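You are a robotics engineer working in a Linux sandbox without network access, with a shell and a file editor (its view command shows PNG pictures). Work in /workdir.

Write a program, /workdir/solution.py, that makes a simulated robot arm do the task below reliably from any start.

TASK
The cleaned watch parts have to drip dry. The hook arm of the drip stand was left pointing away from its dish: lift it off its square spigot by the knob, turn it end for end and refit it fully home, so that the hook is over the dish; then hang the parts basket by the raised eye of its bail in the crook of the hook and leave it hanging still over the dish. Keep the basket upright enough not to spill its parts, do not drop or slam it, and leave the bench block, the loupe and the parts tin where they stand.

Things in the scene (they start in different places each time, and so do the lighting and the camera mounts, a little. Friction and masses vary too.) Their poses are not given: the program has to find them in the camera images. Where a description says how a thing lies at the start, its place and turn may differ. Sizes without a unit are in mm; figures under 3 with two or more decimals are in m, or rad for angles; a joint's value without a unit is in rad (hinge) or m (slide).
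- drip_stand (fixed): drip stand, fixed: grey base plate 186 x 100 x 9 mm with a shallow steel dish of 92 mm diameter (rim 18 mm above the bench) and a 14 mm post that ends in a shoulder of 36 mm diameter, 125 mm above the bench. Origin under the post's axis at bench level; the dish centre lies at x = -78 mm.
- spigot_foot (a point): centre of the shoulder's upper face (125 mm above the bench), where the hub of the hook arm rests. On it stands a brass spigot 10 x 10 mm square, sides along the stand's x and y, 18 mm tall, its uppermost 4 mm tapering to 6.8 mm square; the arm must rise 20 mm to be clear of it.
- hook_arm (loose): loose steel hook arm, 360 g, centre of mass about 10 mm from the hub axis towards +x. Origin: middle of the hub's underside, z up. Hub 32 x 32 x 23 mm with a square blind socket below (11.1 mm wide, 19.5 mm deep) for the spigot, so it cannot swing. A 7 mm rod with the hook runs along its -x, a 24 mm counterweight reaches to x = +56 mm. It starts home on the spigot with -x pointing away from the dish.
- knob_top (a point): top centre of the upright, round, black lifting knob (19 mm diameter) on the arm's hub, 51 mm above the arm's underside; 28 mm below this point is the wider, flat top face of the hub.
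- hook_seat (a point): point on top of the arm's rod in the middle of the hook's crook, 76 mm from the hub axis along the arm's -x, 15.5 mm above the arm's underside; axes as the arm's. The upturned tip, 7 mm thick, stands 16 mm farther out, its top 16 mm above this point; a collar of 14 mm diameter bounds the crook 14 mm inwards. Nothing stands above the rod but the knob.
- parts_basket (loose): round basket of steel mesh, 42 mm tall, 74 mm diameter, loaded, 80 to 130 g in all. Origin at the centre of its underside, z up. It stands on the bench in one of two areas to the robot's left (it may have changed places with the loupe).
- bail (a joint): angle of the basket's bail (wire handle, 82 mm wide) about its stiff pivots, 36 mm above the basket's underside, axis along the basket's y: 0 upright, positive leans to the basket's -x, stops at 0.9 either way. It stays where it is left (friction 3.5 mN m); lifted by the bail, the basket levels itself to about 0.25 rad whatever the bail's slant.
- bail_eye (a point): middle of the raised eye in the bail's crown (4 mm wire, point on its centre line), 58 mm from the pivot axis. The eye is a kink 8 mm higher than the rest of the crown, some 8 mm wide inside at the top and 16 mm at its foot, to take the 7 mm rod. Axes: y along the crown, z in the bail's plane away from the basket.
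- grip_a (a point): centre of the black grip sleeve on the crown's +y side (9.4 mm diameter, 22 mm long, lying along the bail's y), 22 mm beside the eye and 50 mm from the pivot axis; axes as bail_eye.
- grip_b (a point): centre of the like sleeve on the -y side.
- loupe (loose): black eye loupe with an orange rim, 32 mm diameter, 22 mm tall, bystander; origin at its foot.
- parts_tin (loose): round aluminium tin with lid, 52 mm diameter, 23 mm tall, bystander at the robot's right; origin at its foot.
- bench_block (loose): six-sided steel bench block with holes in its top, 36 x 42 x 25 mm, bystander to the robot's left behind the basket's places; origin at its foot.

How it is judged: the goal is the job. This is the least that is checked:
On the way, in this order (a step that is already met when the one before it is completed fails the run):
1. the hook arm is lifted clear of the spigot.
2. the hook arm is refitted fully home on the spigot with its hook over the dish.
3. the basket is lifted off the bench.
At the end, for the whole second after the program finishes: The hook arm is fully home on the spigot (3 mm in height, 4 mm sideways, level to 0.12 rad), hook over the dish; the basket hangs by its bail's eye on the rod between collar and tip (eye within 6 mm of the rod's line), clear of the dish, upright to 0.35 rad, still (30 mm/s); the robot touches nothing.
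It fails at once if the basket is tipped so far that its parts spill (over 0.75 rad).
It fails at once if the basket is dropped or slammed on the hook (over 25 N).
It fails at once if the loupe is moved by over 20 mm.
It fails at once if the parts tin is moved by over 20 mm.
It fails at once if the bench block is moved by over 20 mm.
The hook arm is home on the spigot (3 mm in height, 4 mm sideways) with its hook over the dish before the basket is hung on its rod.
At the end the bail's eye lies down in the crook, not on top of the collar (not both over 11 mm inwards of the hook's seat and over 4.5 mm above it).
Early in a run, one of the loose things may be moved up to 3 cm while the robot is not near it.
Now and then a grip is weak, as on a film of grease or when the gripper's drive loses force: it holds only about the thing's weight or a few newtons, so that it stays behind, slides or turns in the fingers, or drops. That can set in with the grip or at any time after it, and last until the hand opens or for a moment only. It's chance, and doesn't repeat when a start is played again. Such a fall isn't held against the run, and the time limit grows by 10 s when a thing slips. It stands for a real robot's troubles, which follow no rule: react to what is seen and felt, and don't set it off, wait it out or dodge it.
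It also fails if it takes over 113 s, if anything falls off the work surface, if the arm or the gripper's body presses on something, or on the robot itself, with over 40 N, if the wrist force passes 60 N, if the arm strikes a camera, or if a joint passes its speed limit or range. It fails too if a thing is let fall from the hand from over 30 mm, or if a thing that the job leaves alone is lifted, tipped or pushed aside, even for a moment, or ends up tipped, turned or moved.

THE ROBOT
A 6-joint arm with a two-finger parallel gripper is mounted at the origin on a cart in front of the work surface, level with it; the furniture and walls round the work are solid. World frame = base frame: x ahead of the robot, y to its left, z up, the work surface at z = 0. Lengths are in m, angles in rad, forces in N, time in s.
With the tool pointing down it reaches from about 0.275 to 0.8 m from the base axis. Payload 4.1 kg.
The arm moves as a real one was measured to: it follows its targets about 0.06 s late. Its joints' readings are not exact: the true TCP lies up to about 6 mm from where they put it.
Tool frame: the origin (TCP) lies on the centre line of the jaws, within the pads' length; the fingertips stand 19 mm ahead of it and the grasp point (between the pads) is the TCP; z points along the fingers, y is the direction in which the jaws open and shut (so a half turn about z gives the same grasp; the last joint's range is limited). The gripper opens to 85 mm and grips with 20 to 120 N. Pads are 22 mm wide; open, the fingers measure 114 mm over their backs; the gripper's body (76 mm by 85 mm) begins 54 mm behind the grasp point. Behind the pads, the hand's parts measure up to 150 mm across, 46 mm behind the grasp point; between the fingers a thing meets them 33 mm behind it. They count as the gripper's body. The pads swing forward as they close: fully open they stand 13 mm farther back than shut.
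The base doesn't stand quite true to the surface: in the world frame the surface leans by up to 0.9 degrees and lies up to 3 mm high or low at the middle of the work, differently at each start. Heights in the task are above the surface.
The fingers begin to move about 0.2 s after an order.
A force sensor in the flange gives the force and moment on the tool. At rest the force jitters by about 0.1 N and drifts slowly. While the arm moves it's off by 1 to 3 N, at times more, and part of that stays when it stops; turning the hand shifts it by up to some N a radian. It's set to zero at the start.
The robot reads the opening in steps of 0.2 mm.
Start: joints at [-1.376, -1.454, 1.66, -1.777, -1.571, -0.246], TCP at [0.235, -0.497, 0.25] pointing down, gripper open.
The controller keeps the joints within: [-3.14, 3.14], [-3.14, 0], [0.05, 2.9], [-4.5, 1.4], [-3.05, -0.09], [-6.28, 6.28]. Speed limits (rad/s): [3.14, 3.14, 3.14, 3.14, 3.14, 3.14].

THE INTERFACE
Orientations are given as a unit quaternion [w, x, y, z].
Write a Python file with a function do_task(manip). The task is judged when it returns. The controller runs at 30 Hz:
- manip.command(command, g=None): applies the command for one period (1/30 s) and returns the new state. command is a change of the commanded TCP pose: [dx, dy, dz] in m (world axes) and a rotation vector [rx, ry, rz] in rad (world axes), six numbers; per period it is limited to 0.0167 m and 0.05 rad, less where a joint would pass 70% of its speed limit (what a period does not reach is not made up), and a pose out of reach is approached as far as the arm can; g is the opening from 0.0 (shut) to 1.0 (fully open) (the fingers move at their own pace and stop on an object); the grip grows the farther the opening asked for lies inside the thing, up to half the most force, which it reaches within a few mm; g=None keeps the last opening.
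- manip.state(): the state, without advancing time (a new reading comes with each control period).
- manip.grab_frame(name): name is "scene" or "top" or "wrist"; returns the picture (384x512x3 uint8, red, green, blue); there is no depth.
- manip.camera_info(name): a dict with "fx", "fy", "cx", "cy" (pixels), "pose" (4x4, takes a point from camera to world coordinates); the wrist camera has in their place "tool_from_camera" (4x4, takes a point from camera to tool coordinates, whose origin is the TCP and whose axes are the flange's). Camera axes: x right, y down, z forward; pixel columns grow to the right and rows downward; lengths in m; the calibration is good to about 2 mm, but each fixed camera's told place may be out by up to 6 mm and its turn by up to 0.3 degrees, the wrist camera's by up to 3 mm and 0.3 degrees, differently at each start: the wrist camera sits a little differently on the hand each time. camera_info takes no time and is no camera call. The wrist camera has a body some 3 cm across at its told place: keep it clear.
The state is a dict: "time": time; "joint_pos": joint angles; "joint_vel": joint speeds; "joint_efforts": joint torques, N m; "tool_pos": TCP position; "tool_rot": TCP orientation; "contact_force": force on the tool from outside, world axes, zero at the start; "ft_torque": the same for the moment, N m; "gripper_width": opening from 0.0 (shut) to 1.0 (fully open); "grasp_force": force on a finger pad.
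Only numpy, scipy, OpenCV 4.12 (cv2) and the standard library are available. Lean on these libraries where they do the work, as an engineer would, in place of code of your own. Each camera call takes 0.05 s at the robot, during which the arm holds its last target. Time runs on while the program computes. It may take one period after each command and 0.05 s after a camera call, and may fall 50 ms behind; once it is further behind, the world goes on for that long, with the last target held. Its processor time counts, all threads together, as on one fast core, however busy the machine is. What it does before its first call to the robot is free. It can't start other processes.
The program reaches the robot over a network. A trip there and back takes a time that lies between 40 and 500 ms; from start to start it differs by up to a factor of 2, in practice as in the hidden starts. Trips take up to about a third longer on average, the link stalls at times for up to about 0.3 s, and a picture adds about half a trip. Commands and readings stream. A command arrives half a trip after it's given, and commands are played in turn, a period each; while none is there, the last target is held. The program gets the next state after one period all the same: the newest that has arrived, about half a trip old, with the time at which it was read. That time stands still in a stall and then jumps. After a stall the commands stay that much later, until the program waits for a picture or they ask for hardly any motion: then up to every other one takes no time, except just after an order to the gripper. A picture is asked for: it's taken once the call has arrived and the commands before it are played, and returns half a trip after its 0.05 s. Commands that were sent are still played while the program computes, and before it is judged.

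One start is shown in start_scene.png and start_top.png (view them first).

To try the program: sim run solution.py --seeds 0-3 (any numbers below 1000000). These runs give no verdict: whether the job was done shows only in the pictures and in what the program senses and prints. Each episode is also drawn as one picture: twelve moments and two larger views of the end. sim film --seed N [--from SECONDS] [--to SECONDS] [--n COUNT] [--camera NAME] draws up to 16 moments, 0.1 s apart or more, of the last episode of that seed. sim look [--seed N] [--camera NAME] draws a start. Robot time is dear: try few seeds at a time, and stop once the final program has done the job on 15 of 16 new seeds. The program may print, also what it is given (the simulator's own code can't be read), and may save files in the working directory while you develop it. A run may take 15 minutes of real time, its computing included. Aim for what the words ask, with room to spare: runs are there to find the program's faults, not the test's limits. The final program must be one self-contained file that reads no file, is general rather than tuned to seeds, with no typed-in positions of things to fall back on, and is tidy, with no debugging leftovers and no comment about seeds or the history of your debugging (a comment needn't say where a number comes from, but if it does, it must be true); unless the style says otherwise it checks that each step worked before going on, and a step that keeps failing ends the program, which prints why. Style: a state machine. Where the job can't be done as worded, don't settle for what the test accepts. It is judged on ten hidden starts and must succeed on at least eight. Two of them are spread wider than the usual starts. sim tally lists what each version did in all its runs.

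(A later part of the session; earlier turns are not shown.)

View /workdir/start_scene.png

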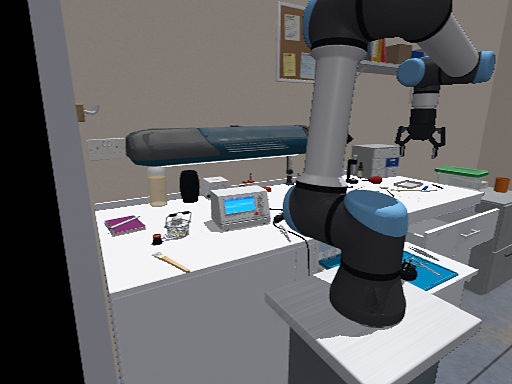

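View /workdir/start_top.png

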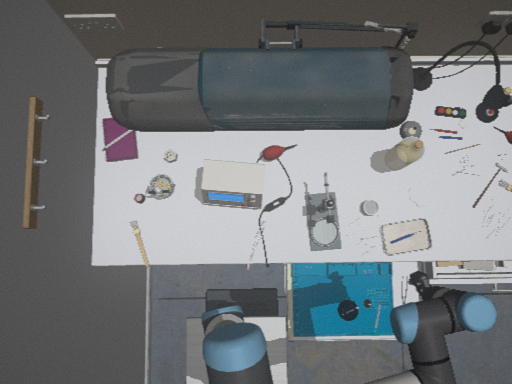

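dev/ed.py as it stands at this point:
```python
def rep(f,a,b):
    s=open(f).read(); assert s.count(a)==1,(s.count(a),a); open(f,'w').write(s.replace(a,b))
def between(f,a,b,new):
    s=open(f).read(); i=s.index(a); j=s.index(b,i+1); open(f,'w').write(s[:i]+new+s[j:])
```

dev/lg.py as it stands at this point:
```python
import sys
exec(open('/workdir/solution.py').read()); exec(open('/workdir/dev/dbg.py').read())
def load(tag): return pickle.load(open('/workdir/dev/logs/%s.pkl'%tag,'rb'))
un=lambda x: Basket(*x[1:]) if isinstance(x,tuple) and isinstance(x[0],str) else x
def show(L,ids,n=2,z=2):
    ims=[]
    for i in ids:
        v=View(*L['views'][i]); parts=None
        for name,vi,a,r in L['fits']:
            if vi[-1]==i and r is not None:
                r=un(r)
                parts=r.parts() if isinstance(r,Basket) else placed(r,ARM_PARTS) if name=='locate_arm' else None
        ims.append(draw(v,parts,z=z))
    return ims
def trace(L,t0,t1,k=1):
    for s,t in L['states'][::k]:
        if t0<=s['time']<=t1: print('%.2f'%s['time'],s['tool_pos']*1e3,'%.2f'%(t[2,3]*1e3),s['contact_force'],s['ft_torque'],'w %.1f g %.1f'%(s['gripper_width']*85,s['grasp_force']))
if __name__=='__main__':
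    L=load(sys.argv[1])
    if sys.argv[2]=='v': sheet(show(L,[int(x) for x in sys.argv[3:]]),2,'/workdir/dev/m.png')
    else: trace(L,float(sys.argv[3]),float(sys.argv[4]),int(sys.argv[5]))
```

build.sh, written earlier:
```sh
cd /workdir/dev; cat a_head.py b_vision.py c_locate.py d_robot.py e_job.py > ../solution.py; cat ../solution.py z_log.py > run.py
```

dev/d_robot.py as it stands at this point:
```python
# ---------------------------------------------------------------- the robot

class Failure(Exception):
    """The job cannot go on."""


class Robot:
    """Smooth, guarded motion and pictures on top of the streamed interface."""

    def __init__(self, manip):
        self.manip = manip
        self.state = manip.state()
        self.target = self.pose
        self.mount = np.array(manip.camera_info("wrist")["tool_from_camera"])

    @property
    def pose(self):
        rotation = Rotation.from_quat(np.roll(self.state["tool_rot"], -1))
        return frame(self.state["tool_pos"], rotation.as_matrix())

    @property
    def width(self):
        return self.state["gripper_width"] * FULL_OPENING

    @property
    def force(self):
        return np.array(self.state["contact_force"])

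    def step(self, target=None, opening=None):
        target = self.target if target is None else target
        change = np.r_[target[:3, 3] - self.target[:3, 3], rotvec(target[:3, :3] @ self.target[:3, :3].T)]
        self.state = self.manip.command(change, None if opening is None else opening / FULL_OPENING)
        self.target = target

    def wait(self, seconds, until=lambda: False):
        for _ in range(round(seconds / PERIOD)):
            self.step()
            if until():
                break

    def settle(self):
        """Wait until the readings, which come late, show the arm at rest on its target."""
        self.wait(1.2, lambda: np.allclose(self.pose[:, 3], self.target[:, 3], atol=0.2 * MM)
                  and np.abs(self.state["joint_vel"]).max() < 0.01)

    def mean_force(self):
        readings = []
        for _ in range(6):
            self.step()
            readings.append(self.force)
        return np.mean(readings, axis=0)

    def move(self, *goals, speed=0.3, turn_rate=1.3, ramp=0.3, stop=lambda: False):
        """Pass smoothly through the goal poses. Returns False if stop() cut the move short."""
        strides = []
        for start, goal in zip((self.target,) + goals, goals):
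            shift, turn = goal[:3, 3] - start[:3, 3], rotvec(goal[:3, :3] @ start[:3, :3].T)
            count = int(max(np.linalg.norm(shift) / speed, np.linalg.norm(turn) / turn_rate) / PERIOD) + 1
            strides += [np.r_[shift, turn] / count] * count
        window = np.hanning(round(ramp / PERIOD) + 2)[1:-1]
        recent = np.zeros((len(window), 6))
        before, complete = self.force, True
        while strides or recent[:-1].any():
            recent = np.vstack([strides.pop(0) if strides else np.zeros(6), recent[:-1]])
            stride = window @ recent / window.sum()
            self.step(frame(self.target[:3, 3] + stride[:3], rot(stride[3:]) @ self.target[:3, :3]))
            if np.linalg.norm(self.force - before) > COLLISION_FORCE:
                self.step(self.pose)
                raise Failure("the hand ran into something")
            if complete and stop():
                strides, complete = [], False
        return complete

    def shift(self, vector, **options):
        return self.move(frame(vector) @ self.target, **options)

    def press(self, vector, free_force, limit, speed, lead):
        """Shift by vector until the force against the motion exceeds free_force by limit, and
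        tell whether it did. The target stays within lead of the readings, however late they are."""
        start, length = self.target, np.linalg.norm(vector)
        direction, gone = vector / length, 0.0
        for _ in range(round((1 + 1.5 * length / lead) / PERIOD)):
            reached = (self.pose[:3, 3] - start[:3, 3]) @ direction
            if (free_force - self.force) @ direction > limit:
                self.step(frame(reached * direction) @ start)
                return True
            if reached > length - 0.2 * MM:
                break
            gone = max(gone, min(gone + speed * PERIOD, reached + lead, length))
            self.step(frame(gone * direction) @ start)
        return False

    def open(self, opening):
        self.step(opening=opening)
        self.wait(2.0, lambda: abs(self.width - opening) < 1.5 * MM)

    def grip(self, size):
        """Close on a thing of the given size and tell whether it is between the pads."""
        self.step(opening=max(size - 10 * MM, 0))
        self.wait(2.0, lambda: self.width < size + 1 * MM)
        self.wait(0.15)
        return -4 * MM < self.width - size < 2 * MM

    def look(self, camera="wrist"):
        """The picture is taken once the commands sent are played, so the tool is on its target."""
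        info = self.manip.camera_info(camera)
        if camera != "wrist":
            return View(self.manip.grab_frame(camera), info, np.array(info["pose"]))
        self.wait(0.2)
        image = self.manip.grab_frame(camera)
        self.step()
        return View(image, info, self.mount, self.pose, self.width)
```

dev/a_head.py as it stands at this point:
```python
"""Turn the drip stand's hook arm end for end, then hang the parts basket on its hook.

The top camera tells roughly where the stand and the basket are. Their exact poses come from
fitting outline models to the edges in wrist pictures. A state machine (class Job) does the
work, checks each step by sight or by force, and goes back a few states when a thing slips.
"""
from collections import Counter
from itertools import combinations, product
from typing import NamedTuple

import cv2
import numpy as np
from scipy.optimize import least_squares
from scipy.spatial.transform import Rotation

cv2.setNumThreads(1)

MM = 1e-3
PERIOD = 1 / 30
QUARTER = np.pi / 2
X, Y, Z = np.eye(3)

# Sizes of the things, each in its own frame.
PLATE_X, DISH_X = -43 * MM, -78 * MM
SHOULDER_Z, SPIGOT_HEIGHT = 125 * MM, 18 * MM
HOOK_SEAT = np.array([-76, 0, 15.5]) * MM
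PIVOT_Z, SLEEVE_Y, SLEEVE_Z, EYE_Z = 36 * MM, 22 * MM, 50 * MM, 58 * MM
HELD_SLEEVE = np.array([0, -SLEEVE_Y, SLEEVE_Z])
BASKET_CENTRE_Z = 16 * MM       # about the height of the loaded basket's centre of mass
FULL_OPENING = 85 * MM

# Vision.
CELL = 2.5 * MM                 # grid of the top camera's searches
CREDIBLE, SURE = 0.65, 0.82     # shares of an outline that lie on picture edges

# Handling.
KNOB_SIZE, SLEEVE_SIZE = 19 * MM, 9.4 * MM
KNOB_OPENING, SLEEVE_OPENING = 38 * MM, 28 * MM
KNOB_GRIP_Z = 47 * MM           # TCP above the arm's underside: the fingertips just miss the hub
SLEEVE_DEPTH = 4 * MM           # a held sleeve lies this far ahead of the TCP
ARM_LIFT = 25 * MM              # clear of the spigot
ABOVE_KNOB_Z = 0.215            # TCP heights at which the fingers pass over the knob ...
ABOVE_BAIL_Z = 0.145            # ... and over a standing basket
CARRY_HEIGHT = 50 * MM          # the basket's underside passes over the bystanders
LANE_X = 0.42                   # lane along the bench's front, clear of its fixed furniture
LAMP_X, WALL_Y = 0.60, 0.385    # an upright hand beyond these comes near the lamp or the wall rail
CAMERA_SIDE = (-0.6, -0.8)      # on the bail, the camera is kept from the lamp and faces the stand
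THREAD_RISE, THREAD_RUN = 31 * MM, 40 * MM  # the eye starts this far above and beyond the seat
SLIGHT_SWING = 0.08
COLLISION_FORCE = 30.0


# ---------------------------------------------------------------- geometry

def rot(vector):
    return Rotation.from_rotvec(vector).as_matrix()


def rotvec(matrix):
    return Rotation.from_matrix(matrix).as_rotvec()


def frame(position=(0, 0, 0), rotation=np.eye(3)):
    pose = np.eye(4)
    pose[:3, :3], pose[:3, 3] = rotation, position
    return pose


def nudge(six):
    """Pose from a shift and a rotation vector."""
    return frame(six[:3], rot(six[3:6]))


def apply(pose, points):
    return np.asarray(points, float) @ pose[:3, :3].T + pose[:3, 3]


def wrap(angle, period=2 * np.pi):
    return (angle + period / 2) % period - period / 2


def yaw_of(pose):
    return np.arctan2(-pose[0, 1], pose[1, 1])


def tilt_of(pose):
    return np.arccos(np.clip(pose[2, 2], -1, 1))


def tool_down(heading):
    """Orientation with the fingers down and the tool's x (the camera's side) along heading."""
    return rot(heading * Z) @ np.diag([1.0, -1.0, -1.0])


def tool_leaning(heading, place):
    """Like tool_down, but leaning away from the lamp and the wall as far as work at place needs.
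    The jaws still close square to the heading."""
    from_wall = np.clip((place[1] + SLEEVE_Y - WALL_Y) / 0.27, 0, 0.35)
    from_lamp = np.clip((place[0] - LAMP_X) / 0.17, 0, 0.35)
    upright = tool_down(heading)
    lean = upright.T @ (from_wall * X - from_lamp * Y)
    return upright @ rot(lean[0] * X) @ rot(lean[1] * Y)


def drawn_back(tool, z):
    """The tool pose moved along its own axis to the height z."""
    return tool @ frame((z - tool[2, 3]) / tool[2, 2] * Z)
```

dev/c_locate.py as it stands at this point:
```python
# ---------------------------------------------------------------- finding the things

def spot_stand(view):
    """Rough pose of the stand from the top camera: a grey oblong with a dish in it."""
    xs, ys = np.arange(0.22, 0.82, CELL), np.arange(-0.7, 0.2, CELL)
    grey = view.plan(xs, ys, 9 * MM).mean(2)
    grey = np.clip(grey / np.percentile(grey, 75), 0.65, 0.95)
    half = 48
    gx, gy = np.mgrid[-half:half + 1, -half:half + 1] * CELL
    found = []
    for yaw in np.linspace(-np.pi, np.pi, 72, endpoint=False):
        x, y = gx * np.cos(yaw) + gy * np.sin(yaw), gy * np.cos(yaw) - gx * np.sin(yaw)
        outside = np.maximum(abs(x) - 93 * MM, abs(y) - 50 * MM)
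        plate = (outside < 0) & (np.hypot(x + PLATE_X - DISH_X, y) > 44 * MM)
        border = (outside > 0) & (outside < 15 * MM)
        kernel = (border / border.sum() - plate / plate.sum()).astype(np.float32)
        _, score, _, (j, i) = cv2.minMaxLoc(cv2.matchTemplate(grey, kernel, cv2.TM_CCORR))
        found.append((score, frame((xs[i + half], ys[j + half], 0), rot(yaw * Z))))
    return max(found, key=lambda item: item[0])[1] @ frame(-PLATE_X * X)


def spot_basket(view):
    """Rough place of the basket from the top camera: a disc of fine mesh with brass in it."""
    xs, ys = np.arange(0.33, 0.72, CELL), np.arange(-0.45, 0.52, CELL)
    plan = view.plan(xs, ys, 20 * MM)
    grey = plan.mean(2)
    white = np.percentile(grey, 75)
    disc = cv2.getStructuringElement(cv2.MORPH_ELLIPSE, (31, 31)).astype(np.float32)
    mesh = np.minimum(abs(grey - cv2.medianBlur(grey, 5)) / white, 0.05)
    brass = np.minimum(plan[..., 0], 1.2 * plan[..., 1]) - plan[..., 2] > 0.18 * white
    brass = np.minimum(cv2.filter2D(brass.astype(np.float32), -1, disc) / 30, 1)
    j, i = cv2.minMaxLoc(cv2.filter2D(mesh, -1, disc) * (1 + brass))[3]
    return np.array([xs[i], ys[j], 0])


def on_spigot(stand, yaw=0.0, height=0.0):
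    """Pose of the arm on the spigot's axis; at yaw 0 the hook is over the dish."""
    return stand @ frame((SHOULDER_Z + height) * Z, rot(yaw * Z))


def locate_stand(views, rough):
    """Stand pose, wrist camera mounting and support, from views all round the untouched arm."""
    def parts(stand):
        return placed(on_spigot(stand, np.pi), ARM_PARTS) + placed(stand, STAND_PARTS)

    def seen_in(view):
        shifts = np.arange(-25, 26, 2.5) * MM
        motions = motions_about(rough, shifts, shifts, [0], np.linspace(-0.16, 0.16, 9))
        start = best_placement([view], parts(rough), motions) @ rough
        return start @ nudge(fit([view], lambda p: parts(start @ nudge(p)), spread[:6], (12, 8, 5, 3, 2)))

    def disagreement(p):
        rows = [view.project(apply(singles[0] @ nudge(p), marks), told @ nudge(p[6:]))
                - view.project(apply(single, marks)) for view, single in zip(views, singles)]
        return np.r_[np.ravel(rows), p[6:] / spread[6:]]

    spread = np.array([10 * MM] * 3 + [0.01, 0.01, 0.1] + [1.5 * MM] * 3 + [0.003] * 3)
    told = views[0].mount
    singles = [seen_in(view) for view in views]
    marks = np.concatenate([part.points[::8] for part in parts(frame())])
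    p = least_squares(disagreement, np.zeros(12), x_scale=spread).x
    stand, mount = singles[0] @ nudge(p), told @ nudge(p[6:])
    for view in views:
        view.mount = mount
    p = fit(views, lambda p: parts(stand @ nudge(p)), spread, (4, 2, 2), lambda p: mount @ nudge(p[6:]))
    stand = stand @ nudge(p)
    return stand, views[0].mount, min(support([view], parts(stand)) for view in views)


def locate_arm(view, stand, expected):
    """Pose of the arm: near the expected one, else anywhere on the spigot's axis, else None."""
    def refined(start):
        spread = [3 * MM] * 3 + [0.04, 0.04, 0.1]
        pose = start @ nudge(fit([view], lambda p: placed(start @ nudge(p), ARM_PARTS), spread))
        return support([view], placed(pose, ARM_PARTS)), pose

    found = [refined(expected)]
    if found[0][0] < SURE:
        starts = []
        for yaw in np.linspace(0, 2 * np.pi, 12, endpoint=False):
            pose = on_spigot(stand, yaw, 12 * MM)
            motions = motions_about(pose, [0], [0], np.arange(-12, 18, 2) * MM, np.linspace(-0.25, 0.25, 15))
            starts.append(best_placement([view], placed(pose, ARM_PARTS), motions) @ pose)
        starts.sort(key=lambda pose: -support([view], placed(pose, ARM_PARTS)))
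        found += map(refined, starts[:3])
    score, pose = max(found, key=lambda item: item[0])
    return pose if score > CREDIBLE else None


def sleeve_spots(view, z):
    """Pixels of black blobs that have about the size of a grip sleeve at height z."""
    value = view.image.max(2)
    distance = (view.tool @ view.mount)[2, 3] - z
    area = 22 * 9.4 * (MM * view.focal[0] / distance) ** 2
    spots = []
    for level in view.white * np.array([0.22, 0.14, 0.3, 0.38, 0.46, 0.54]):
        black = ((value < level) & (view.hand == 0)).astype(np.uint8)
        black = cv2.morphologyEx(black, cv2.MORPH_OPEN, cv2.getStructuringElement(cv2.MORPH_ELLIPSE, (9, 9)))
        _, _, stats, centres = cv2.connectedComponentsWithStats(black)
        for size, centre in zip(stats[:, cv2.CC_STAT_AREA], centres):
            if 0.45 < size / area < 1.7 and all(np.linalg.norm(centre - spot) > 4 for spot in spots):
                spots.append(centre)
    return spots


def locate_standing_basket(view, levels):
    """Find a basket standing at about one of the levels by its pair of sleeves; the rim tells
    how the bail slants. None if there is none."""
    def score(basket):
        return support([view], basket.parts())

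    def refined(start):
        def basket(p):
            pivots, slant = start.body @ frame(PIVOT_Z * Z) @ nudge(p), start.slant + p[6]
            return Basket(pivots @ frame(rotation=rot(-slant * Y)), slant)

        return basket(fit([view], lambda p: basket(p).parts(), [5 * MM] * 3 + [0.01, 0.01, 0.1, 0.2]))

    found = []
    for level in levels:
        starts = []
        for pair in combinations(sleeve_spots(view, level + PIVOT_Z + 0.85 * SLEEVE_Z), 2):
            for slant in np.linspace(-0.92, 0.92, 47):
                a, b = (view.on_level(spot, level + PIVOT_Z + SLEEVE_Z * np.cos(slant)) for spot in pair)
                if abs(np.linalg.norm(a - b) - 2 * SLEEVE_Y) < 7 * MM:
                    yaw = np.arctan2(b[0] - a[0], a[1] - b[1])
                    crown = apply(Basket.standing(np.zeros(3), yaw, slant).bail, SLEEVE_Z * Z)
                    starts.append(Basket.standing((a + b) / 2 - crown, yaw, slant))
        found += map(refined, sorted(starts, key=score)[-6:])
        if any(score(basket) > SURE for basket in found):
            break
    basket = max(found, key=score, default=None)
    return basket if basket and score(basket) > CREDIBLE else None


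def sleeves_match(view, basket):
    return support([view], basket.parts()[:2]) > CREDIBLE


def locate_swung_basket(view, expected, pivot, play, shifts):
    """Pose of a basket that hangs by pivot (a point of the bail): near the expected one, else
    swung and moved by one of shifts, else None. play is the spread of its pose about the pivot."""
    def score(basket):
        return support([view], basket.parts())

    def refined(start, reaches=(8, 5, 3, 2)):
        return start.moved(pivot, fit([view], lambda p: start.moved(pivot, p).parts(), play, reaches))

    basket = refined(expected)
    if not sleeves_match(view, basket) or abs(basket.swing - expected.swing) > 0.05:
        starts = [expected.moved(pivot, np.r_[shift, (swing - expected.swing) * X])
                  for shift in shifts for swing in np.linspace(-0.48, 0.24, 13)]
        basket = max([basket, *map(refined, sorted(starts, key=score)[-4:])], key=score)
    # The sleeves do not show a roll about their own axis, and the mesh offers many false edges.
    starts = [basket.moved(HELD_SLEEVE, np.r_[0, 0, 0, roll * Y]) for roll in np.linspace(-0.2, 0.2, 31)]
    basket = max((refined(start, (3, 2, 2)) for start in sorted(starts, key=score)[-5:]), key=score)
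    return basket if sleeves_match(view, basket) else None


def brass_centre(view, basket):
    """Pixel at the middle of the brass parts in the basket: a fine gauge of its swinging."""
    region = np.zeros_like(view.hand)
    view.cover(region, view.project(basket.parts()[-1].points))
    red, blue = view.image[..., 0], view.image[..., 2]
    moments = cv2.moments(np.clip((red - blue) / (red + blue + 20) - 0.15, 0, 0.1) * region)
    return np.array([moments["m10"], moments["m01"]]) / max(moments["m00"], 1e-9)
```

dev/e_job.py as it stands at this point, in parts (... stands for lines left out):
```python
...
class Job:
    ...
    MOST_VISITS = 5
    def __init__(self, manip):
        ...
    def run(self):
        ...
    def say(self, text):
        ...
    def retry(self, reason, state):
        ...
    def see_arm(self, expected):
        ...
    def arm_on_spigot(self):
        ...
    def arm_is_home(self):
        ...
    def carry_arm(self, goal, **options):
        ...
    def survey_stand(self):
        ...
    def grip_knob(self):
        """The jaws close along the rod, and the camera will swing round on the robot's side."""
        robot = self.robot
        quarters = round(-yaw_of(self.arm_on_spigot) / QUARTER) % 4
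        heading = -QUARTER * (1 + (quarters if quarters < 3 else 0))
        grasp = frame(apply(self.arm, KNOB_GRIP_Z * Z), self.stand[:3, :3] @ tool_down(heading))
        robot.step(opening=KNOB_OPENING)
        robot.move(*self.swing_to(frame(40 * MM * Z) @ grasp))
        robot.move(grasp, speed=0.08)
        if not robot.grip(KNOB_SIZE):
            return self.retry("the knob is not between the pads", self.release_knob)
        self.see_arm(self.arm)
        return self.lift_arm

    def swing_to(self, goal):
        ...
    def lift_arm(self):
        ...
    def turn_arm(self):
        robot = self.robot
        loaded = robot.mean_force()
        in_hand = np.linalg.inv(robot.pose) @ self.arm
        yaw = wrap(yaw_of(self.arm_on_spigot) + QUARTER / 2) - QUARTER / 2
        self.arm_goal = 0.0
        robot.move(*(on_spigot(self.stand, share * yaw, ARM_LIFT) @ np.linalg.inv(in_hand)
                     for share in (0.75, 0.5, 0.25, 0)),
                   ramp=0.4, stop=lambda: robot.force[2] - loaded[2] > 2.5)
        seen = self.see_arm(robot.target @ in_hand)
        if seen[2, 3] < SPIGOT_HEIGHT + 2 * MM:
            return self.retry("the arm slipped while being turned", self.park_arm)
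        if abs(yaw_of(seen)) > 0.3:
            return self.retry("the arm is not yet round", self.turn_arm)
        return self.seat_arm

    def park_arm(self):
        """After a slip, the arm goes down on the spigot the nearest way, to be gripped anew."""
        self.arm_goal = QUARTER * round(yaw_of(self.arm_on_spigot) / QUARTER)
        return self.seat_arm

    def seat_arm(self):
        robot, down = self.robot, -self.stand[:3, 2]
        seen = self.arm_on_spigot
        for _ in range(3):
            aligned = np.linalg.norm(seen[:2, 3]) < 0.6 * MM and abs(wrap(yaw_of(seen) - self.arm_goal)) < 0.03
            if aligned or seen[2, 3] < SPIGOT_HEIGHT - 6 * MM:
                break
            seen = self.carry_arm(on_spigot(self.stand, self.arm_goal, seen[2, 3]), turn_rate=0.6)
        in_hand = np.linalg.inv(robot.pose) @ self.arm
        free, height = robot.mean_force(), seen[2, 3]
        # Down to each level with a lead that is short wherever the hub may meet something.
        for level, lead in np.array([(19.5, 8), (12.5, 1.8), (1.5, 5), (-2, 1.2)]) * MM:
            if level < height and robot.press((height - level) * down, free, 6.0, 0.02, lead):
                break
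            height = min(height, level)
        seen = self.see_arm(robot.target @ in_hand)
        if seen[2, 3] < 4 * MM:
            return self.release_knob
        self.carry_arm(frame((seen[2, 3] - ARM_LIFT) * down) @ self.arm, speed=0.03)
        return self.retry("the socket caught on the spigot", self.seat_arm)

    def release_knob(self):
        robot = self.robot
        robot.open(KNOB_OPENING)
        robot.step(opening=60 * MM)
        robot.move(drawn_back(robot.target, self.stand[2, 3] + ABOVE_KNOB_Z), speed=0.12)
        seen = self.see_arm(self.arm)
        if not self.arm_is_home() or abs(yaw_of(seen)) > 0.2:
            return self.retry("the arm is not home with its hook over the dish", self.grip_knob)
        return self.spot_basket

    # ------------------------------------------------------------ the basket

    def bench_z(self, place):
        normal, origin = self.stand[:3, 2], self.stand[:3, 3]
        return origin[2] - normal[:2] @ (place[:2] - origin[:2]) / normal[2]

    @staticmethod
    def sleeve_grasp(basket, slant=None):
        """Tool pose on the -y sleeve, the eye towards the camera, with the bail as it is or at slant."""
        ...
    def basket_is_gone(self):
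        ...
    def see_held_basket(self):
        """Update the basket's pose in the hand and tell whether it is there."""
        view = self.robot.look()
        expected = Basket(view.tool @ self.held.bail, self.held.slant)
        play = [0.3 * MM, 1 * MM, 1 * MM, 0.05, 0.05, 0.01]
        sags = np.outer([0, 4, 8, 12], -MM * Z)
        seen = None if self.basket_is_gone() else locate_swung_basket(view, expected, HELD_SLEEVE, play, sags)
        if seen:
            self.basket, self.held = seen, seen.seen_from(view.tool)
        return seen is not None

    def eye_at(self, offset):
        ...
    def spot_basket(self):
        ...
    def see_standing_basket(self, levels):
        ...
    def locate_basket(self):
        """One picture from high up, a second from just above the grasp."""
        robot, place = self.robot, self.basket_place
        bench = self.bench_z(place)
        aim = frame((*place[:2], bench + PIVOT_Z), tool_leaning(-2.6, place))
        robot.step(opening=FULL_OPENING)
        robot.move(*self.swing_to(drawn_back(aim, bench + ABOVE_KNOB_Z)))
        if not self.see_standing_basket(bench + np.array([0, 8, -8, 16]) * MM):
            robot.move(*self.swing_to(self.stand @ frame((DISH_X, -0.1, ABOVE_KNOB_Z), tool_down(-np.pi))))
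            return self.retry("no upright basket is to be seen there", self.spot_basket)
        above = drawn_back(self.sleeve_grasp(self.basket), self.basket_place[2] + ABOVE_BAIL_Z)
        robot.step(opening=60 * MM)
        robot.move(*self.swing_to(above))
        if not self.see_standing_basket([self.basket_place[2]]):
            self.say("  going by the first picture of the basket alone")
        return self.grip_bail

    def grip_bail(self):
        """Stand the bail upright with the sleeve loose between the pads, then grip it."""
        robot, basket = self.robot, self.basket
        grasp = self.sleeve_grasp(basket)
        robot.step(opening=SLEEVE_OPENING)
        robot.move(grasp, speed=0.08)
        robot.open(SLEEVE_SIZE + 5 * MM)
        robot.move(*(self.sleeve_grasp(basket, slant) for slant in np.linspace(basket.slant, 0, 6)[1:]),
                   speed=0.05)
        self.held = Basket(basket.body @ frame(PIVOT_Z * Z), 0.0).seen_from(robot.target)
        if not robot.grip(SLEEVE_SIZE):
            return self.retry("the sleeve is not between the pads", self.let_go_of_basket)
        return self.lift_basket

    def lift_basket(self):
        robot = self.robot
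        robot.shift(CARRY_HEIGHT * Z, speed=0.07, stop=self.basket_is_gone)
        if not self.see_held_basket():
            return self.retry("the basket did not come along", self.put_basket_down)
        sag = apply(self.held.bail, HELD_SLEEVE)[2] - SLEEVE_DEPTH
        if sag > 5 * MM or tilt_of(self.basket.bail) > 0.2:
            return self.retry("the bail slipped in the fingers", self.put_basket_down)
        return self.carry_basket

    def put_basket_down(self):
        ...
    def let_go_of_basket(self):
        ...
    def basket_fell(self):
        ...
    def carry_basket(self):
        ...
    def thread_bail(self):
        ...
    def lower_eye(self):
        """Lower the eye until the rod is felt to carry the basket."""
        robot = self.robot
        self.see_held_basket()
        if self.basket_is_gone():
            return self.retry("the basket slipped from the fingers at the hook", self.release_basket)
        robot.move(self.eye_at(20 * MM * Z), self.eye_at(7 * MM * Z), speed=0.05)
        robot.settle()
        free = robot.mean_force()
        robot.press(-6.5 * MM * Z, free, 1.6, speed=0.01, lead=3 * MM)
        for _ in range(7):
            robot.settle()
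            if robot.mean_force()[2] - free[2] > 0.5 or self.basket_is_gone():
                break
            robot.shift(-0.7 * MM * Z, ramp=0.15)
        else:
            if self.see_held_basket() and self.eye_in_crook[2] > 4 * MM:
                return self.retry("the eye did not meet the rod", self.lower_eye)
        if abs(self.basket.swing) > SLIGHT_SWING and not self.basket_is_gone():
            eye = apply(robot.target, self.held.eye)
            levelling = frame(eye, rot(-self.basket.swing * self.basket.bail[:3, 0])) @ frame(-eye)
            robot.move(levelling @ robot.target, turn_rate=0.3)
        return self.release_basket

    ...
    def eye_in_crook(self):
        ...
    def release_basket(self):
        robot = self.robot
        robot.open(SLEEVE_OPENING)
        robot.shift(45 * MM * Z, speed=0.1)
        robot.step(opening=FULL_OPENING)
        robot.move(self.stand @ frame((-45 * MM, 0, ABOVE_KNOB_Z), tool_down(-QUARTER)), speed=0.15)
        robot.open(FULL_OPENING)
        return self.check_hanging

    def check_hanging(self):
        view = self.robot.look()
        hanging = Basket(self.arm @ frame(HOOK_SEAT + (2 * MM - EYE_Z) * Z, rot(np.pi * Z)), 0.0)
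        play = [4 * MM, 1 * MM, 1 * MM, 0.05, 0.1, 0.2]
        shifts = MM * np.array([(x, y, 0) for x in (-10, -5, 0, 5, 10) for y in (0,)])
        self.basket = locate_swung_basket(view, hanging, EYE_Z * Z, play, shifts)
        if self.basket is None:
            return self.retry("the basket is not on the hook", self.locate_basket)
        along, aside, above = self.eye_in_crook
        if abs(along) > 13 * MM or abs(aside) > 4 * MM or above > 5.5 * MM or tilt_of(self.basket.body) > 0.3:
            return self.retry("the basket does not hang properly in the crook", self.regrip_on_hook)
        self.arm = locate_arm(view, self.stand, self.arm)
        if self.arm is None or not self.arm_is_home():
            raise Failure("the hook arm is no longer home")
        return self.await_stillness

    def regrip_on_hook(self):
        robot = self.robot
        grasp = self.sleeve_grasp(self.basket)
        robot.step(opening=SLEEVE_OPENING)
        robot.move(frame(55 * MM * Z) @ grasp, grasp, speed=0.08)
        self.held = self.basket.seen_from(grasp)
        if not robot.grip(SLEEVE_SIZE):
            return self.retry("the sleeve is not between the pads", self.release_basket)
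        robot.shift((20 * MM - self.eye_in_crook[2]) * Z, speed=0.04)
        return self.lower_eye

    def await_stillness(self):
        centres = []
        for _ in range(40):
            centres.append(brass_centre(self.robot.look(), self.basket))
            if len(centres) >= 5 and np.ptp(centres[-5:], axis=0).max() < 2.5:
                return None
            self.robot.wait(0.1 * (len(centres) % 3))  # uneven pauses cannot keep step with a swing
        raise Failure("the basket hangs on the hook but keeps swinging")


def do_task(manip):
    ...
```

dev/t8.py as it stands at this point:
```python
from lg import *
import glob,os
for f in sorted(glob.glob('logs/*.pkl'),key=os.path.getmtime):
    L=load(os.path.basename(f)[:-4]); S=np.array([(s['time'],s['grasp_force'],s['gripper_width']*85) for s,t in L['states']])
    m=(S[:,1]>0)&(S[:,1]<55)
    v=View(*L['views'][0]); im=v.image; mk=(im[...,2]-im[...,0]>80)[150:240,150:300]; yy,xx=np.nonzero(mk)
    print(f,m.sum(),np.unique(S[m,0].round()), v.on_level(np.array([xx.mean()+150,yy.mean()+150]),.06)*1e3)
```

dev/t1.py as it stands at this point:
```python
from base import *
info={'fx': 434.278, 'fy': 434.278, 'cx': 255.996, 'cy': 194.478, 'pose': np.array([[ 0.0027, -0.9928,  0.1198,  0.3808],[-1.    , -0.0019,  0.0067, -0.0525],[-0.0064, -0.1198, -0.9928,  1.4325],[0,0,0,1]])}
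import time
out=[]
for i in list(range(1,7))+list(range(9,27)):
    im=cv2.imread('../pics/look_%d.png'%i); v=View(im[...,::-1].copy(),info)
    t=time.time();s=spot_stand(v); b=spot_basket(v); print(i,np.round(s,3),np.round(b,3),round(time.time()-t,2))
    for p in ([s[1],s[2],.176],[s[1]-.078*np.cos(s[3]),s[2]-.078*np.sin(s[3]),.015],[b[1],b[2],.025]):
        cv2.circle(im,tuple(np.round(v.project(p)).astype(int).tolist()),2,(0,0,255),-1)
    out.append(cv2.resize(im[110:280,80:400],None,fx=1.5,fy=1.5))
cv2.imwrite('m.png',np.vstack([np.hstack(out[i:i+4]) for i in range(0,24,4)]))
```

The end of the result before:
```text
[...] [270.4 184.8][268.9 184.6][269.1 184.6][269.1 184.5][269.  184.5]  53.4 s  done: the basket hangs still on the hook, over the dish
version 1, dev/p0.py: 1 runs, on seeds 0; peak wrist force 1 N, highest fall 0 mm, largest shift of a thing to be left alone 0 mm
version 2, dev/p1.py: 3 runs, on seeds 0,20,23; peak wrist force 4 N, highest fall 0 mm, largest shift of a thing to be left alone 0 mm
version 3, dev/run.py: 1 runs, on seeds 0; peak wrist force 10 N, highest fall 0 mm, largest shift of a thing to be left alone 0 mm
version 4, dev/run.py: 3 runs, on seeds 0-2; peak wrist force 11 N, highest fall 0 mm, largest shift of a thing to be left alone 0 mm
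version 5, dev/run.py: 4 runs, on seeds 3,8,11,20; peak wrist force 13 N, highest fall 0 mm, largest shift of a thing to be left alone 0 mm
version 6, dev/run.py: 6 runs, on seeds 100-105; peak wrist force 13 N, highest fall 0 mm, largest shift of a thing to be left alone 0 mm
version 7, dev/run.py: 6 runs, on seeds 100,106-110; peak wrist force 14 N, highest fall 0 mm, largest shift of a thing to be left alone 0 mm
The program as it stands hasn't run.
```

```bash
cd /workdir/dev; python3 - <<'E'
from ed import *
# robot
rep('d_robot.py','''class Robot:''','''class Collision(Failure):
    """A move met with a large force and was taken back."""


class Robot:''')
between('d_robot.py',"    def settle(self)","    def mean_force",'''    def settle(self, tolerance=0.2 * MM):
        """Wait until the readings, which come late, show the arm at rest on its target."""
        self.wait(1.2, lambda: np.allclose(self.pose[:, 3], self.target[:, 3], atol=tolerance)
                  and np.abs(self.state["joint_vel"]).max() < 0.01)

''')
rep('d_robot.py',"ramp=0.3, stop=lambda: False):","ramp=0.3, stop=lambda: False, limit=COLLISION_FORCE):")
rep('d_robot.py','''> COLLISION_FORCE:
                self.step(self.pose)
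                raise Failure("the hand ran into something")''','''> limit:
                self.move(self.pose, ramp=0.1, limit=np.inf)
                raise Collision("the hand ran into something")''')
between('d_robot.py',"    def press(","    def open(",'''    def press(self, goal, free_force, limit, lead, stop=lambda: False):
        """Creep to the goal position, or until the force against the motion exceeds free_force by
        limit. The target stays within lead of the readings, however late they are."""
        start, length = self.target, np.linalg.norm(goal - self.target[:3, 3]) + 1e-9
        direction, gone = (goal - start[:3, 3]) / length, 0.0
        for _ in range(round((1 + 1.5 * length / lead) / PERIOD)):
            reached = (self.pose[:3, 3] - start[:3, 3]) @ direction
            if (free_force - self.force) @ direction > limit or stop():
                self.step(frame(reached * direction) @ start)
                break
            if reached > length - 0.2 * MM:
                break
            gone = max(gone, min(gone + CREEP_SPEED * PERIOD, reached + lead, length))
            self.step(frame(gone * direction) @ start)

''')
rep('a_head.py',"COLLISION_FORCE","CREEP_SPEED = 0.015\nCOLLISION_FORCE")
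between('d_robot.py','''        """Close on a thing''',"    def look",'''        """Close on a thing of the given size and tell whether the pads hold it firmly."""
        self.step(opening=max(size - 10 * MM, 0))
        self.wait(2.0, lambda: self.state["grasp_force"] > 40)
        self.wait(0.1)
        return -4 * MM < self.width - size < 2 * MM and self.state["grasp_force"] > 20

''')
rep('d_robot.py','''        self.step()
        return View(image''','''        self.settle(1 * MM)
        return View(image''')
# locators
between('c_locate.py',"    def seen_in(view)","    def disagreement",'''    def seen_in(view, near, shifts, yaws):
        start = best_placement([view], parts(near), motions_about(near, shifts, shifts, [0], yaws)) @ near
        return start @ nudge(fit([view], lambda p: parts(start @ nudge(p)), spread[:6], (12, 8, 5, 3, 2)))

    def best(pairs):
        return max(pairs, key=lambda pair: support([pair[0]], parts(pair[1])))[1]

''')
rep('c_locate.py',"    singles = [seen_in(view) for view in views]\n",'''    singles = [seen_in(view, rough, np.arange(-30, 31, 2.5) * MM, np.linspace(-0.16, 0.16, 9)) for view in views]
    surest = best(zip(views, singles))
    singles = [best([(view, single), (view, seen_in(view, surest, np.arange(-9, 10, 1.5) * MM, [0]))])
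               for view, single in zip(views, singles)]
''')
rep('c_locate.py',"np.linspace(-0.48, 0.24, 13)","np.linspace(-0.48, 0.48, 17)")
# job
between('e_job.py',"        robot.move(*(on_spigot(self.stand, share","        seen = self.see_arm(robot.target @ in_hand)\n        if seen[2, 3] < SPIGOT",'''        path = [on_spigot(self.stand, share * yaw, ARM_LIFT) @ np.linalg.inv(in_hand)
                for share in (0.75, 0.5, 0.25, 0)]
        try:
            robot.move(*path, ramp=0.4, stop=lambda: robot.force[2] - loaded[2] > ARM_UNLOADED)
        except Collision:
            self.say("  the arm jammed on the spigot")
''')
rep('a_head.py',"COLLISION_FORCE","ARM_UNLOADED = 2.5              # this much less weight in the hand: the arm rests on something\nCOLLISION_FORCE")
between('e_job.py',"    def seat_arm(self)","    def release_knob",'''    def seat_arm(self):
        """Line the socket up by sight, lower until the weight is taken, then press it home."""
        def ready():
            seen = self.arm_on_spigot
            centred = np.linalg.norm(seen[:2, 3]) < 0.8 * MM
            return seen[2, 3] < SPIGOT_HEIGHT - 6 * MM or centred and abs(wrap(yaw_of(seen) - self.arm_goal)) < 0.04

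        robot, up = self.robot, self.stand[:3, 2]
        for _ in range(2):
            if not ready():
                self.carry_arm(on_spigot(self.stand, self.arm_goal, self.arm_on_spigot[2, 3]), turn_rate=0.6)
        height = self.arm_on_spigot[2, 3]
        if not ready() and height < SPIGOT_HEIGHT + 1 * MM:
            return self.retry("the arm rests on the spigot's tip and does not follow", self.regrip_on_spigot)
        in_hand = np.linalg.inv(robot.pose) @ self.arm
        free, home = robot.mean_force(), robot.target[:3, 3] - height * up
        if height > 2 * MM:
            robot.press(home + 1.5 * MM * up, free, ARM_UNLOADED, lead=2.5 * MM)
        robot.press(home - 2 * MM * up, free, 6.0, lead=1.2 * MM)
        height = self.see_arm(robot.target @ in_hand)[2, 3]
        if height < 4 * MM:
            return self.release_knob
        self.carry_arm(frame((ARM_LIFT - height) * up) @ self.arm, speed=0.03)
        return self.retry("the socket caught on the spigot", self.seat_arm)

    def regrip_on_spigot(self):
        """Take a new hold with the jaws so near the knob that the arm cannot topple."""
        robot = self.robot
        robot.open(KNOB_SIZE + 8 * MM)
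        robot.shift((self.arm[2, 3] + KNOB_GRIP_Z - robot.target[2, 3]) * Z, speed=0.03)
        robot.grip(KNOB_SIZE)
        self.see_arm(self.arm)
        return self.lift_arm

''')
rep('e_job.py','"the knob is not between the pads"','"no firm hold of the knob"')
s=open('e_job.py').read().replace('"the sleeve is not between the pads"','"no firm hold of the sleeve"'); open('e_job.py','w').write(s)
between('e_job.py',"        aim = frame(","        above = drawn_back",'''        robot.step(opening=FULL_OPENING)
        for heading in (-2.6, -3.5, -1.7):
            aim = frame((*place[:2], bench + PIVOT_Z), tool_leaning(heading, place))
            robot.move(*self.swing_to(drawn_back(aim, bench + ABOVE_KNOB_Z)))
            if self.see_standing_basket(bench + np.array([0, 8, -8, 16]) * MM):
                break
        else:
            robot.move(*self.swing_to(self.stand @ frame((DISH_X, -0.1, ABOVE_KNOB_Z), tool_down(-np.pi))))
            return self.retry("no upright basket is to be seen there", self.spot_basket)
        along, aside, _ = self.eye_in_crook
        if along > -70 * MM and -75 * MM < aside < 30 * MM:
            raise Failure("the basket stands under the hook, where the hand cannot reach it")
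''')
between('e_job.py',"        grasp = self.sleeve_grasp(basket)\n","        self.held = Basket(basket.body",'''        slants = np.linspace(basket.slant, 0, 6)
        # The pads start deep and rise faster than the sleeve, lest they pin it and drag the basket.
        room = self.sleeve_grasp(basket)[2, 3] - basket.body[2, 3] - LOWEST_GRASP_Z
        depths = np.linspace(min(12 * MM * abs(basket.slant), room), 0, 6)
        path = [frame(-depth * Z) @ self.sleeve_grasp(basket, slant) for slant, depth in zip(slants, depths)]
        robot.step(opening=SLEEVE_OPENING)
        robot.move(path[0], speed=0.08)
        robot.open(SLEEVE_SIZE + 4 * MM)
        robot.move(*path[1:], speed=0.04)
''')
rep('a_head.py',"CARRY_HEIGHT =","LOWEST_GRASP_Z = 69 * MM        # ... and over its rim\nCARRY_HEIGHT =")
rep('e_job.py','"the bail slipped in the fingers"','"the bail has slid or turned in the fingers"')
between('e_job.py',"        robot.move(self.eye_at(20 * MM * Z)","        for _ in range(7)",'''        robot.move(self.eye_at(24 * MM * Z), speed=0.04, turn_rate=0.4)
        robot.settle()
        free = robot.mean_force()
        robot.press(self.eye_at(0.5 * MM * Z)[:3, 3], free, 1.6, lead=4 * MM, stop=self.basket_is_gone)
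''')
rep('e_job.py',"        shifts = MM * np.array([(x, y, 0) for x in (-10, -5, 0, 5, 10) for y in (0,)])\n",'''        rests = [(0, 0), (17, 7), (-17, 7), (27, 1), (-27, 1)]  # on the eye, or on a sleeve
        shifts = MM * np.array([(x, *rest) for x in (-10, -5, 0, 5, 10) for rest in rests])
''')
rep('e_job.py',"robot.shift((20 * MM - self","robot.shift((THREAD_RISE - self")
rep('e_job.py','''        for _ in range(40):
''','''        while self.robot.state["time"] < TIME_LIMIT - 4:
''')
rep('e_job.py',"the basket hangs on the hook but keeps swinging","the basket hangs on the hook, but time ran out before it was seen to be still")
rep('a_head.py',"QUARTER = ","TIME_LIMIT = 113.0\nQUARTER = ")
E
sh build.sh
cat > t9.py <<'E'
from lg import *
import glob,os
rng=np.random.default_rng(0)
for f in sorted(glob.glob('logs/*.pkl'),key=os.path.getmtime):
    L=load(os.path.basename(f)[:-4]); o=[]; tt=[]
    for n,vi,a,r in L['fits']:
        V=[View(*L['views'][i]) for i in vi]; v=V[0]; t=time.time()
        if n=='locate_stand':
            S=locate_stand(V,frame((*(r[0][:2,3]+rng.uniform(-.025,.025,2)),0),rot((yaw_of(r[0])+rng.uniform(-.13,.13))*Z)))[0]
            o.append('S%.1f'%(np.linalg.norm((on_spigot(S)-on_spigot(r[0]))[:3,3])*1e3))
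        elif n=='locate_arm' and vi[0] in (5,6,8):
            A=locate_arm(v,a[0],r@frame(rng.uniform(.002,.02)*Z,rot(rng.choice([0,.15,1])*Z)))
            o.append('A-' if A is None else 'A%.1f'%(np.linalg.norm(apply(A,HOOK_SEAT)-apply(r,HOOK_SEAT))*1e3))
        elif n=='locate_swung_basket':
            r=un(r); held=a[1][1]!=0
            if held: e=r.moved(HELD_SLEEVE,np.r_[0,rng.uniform(-.002,.002),rng.uniform(0,.012),rng.uniform(0,.35),0,0]); sh=a[3]
            else: e=r.moved(EYE_Z*Z,np.r_[rng.uniform(-.011,.011),0,0,0,0,rng.uniform(-.3,.3)]); sh=MM*np.array([(x,*q) for x in (-10,-5,0,5,10) for q in [(0, 0), (17, 7), (-17, 7), (27, 1), (-27, 1)]])
            b=locate_swung_basket(v,e,a[1],a[2][:6],sh)
            o.append(('h' if held else 'H')+('-' if b is None else '%.1f'%(np.linalg.norm(b.eye-r.eye)*1e3)))
        else: continue
        tt.append(time.time()-t)
    print(f,*o,'tmax %.1f'%max(tt))
E
OPENBLAS_NUM_THREADS=1 python3 t9.py
```

```text
logs/397912.pkl S0.0 A0.0 A0.0 A0.0 h0.0 h0.1 h0.0 H0.2 tmax 0.4
logs/380797.pkl S0.0 A0.0 A0.0 A0.6 h1.9 h0.0 h0.0 H0.2 tmax 0.4
logs/362636.pkl S0.0 A0.0 A0.0 A0.0 h1.7 h0.9 h1.2 H0.5 tmax 0.8
logs/373922.pkl S0.0 A0.0 A0.0 A0.1 h0.2 h0.1 h0.1 H1.0 tmax 0.8
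logs/360181.pkl S0.0 A0.0 A0.0 A0.0 h0.6 h2.0 h0.2 H- tmax 0.8
logs/349433.pkl S0.0 A0.0 A0.0 A0.0 h1.5 h2.3 h1.6 H0.4 tmax 0.4
logs/363219.pkl S0.0 A0.0 A0.0 A0.0 h0.7 h3.6 h3.1 H0.5 tmax 0.8
logs/385918.pkl S0.0 A0.0 A0.1 A0.0 h0.1 h0.1 h2.1 H- tmax 0.8
logs/339889.pkl S0.0 A0.0 A0.0 A0.0 h0.3 h0.2 h0.1 H0.1 tmax 0.4
logs/356578.pkl S0.0 A0.0 A0.0 A0.1 h0.1 h4.5 h2.7 H0.2 tmax 0.4
logs/365703.pkl S0.0 A0.0 A0.0 A0.0 h0.0 h0.0 h0.0 H- tmax 1.0
logs/377257.pkl S0.0 A0.0 A0.0 A0.0 h0.0 h0.4 h0.0 H0.2 tmax 0.9
logs/363880.pkl S0.0 A0.0 A0.0 A0.0 h0.1 h0.0 h0.0 H- tmax 0.9
logs/340570.pkl S0.0 A0.0 A0.0 A0.0 h0.1 h0.0 h0.0 h0.0 H0.0 tmax 0.5
logs/333546.pkl S0.0 A0.0 A0.0 A0.2 h0.0 h0.1 h0.0 H0.0 tmax 1.0
logs/361009.pkl S0.0 A0.0 A0.0 A0.0 h0.0 h0.1 h0.0 H0.1 tmax 1.0
logs/351196.pkl S0.0 A0.0 A0.0 A0.0 h0.1 h0.0 h0.0 H0.1 tmax 0.9
logs/337472.pkl S0.0 A0.0 A0.0 A0.0 h0.2 h0.0 h0.1 H- tmax 0.8
```

```bash
cd /workdir/dev; python3 - <<'E'
from ed import *
between('c_locate.py',"    # The sleeves do not show a roll","def brass_centre",'''    # One sleeve hardly shows a turn about itself, and the mesh offers many false edges.
    for axis in (Y, X, Y):
        starts = [basket.moved(FREE_SLEEVE, np.r_[0, 0, 0, turn * axis]) for turn in np.linspace(-0.2, 0.2, 29)]
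        basket = max((refined(start, (3, 2, 2)) for start in sorted(starts, key=score)[-4:]), key=score)
    return basket if sleeves_match(view, basket) else None


def locate_held_basket(view, expected):
    play = [0.3 * MM, 1 * MM, 1 * MM, 0.05, 0.05, 0.01]
    return locate_swung_basket(view, expected, HELD_SLEEVE, play, np.outer([0, 3, 6, 9, 12], -MM * Z))


def locate_hanging_basket(view, arm):
    eye = arm @ frame(HOOK_SEAT + 1 * MM * Z, rot(np.pi * Z))
    bail = eye @ frame(-EYE_Z * Z)
    motions = motions_about(eye, np.arange(-16, 17) * MM, [0], [0], np.linspace(-0.6, 0.6, 31))
    expected = Basket(best_placement([view], placed(bail, BAIL_PARTS[:2]), motions) @ bail, 0.0)
    rests = [(0, 0), (17, 7), (-17, 7), (27, 1), (-27, 1)]  # by the eye, or caught by a sleeve
    shifts = MM * np.array([(x, *rest) for x in (-8, -4, 0, 4, 8) for rest in rests])
    return locate_swung_basket(view, expected, EYE_Z * Z, [4 * MM, 1 * MM, 1 * MM, 0.05, 0.1, 0.2], shifts)


''')
rep('a_head.py',"HELD_SLEEVE = np.array([0, -SLEEVE_Y, SLEEVE_Z])","HELD_SLEEVE, FREE_SLEEVE = np.array([[0, -SLEEVE_Y, SLEEVE_Z], [0, SLEEVE_Y, SLEEVE_Z]])")
between('e_job.py',"        play = [0.3","        if seen:\n            self.basket, self.held","        seen = None if self.basket_is_gone() else locate_held_basket(view, expected)\n")
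between('e_job.py',"        hanging = Basket(","        if self.basket is None","        self.basket = locate_hanging_basket(view, self.arm)\n")
between('t9.py',"            else: e=r.moved","            o.append(('h'","            b=locate_held_basket(v,e) if held else locate_hanging_basket(v,on_spigot(S)@frame(HOOK_SEAT+rng.uniform(-.011,.011)*X,rot(rng.uniform(-.45,.45)*Z))@frame(-HOOK_SEAT))\n")
E
sh build.sh; OPENBLAS_NUM_THREADS=1 python3 t9.py &
cd /workdir; for s in $(seq 300 329); do sim look --seed $s --camera top; done | sed 's/picture: //' > dev/looks.txt; wait; cd dev; cat > t10.py <<'E'
from lg import *
_,info,mount,_,_=load(363219)['views'][0]
out=[]
for f in open('looks.txt').read().split()+['../pics/look_%d.png'%i for i in (3,14,23,26,22,13)]:
    im=cv2.imread(f); v=View(im[...,::-1].copy(),info,mount); s=spot_stand(v); b=spot_basket(v)
    for p in (apply(s,[0,0,.176]),apply(s,[DISH_X,0,.015]),b+.02*Z): cv2.circle(im,tuple(np.round(v.project(p)).astype(int).tolist()),2,(0,0,255),-1)
    out.append(im[110:280,80:400])
sheet(out,6)
E
python3 t10.py
```

View /workdir/dev/m.png

```text
logs/397912.pkl S0.0 A0.0 A0.0 A0.0 h0.1 h0.1 h0.1 H0.2 tmax 0.6
logs/380797.pkl S0.0 A0.0 A0.0 A0.6 h0.1 h0.1 h0.0 H0.4 tmax 0.7
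logs/362636.pkl S0.0 A0.0 A0.0 A0.0 h0.7 h0.7 h1.4 H0.1 tmax 0.7
logs/373922.pkl S0.0 A0.0 A0.0 A0.1 h0.2 h0.1 h0.1 H1.0 tmax 0.6
logs/360181.pkl S0.0 A0.0 A0.0 A0.0 h0.8 h0.6 h0.2 H0.3 tmax 0.7
logs/349433.pkl S0.0 A0.0 A0.0 A0.0 h1.6 h2.1 h0.9 H0.6 tmax 0.7
logs/363219.pkl S0.0 A0.0 A0.0 A0.0 h1.5 h2.2 h1.1 H0.5 tmax 0.8
logs/385918.pkl S0.0 A0.0 A0.1 A0.0 h0.1 h0.0 h0.0 H0.1 tmax 0.7
logs/339889.pkl S0.0 A0.0 A0.0 A0.0 h0.3 h0.1 h0.0 H0.0 tmax 0.7
logs/356578.pkl S0.0 A0.0 A0.0 A0.1 h0.4 h4.3 h3.2 H0.0 tmax 0.6
logs/365703.pkl S0.0 A0.0 A0.0 A0.0 h0.0 h0.4 h0.0 H0.1 tmax 0.7
logs/377257.pkl S0.0 A0.0 A0.0 A0.0 h0.2 h0.0 h0.1 H0.0 tmax 0.6
logs/363880.pkl S0.0 A0.0 A0.0 A0.0 h0.2 h0.0 h0.0 H0.0 tmax 0.6
logs/340570.pkl S0.0 A0.0 A0.0 A0.0 h0.1 h0.0 h0.0 h0.0 H0.3 tmax 0.6
logs/333546.pkl S0.0 A0.0 A0.0 A0.2 h0.1 h1.8 h0.0 H0.0 tmax 0.6
logs/361009.pkl S0.0 A0.0 A0.0 A0.0 h0.0 h0.1 h0.0 H0.0 tmax 0.6
logs/351196.pkl S0.0 A0.0 A0.0 A0.0 h0.0 h0.0 h0.0 H0.1 tmax 0.6
logs/337472.pkl S0.0 A0.0 A0.0 A0.0 h0.2 h0.8 h0.0 H0.4 tmax 0.6
```

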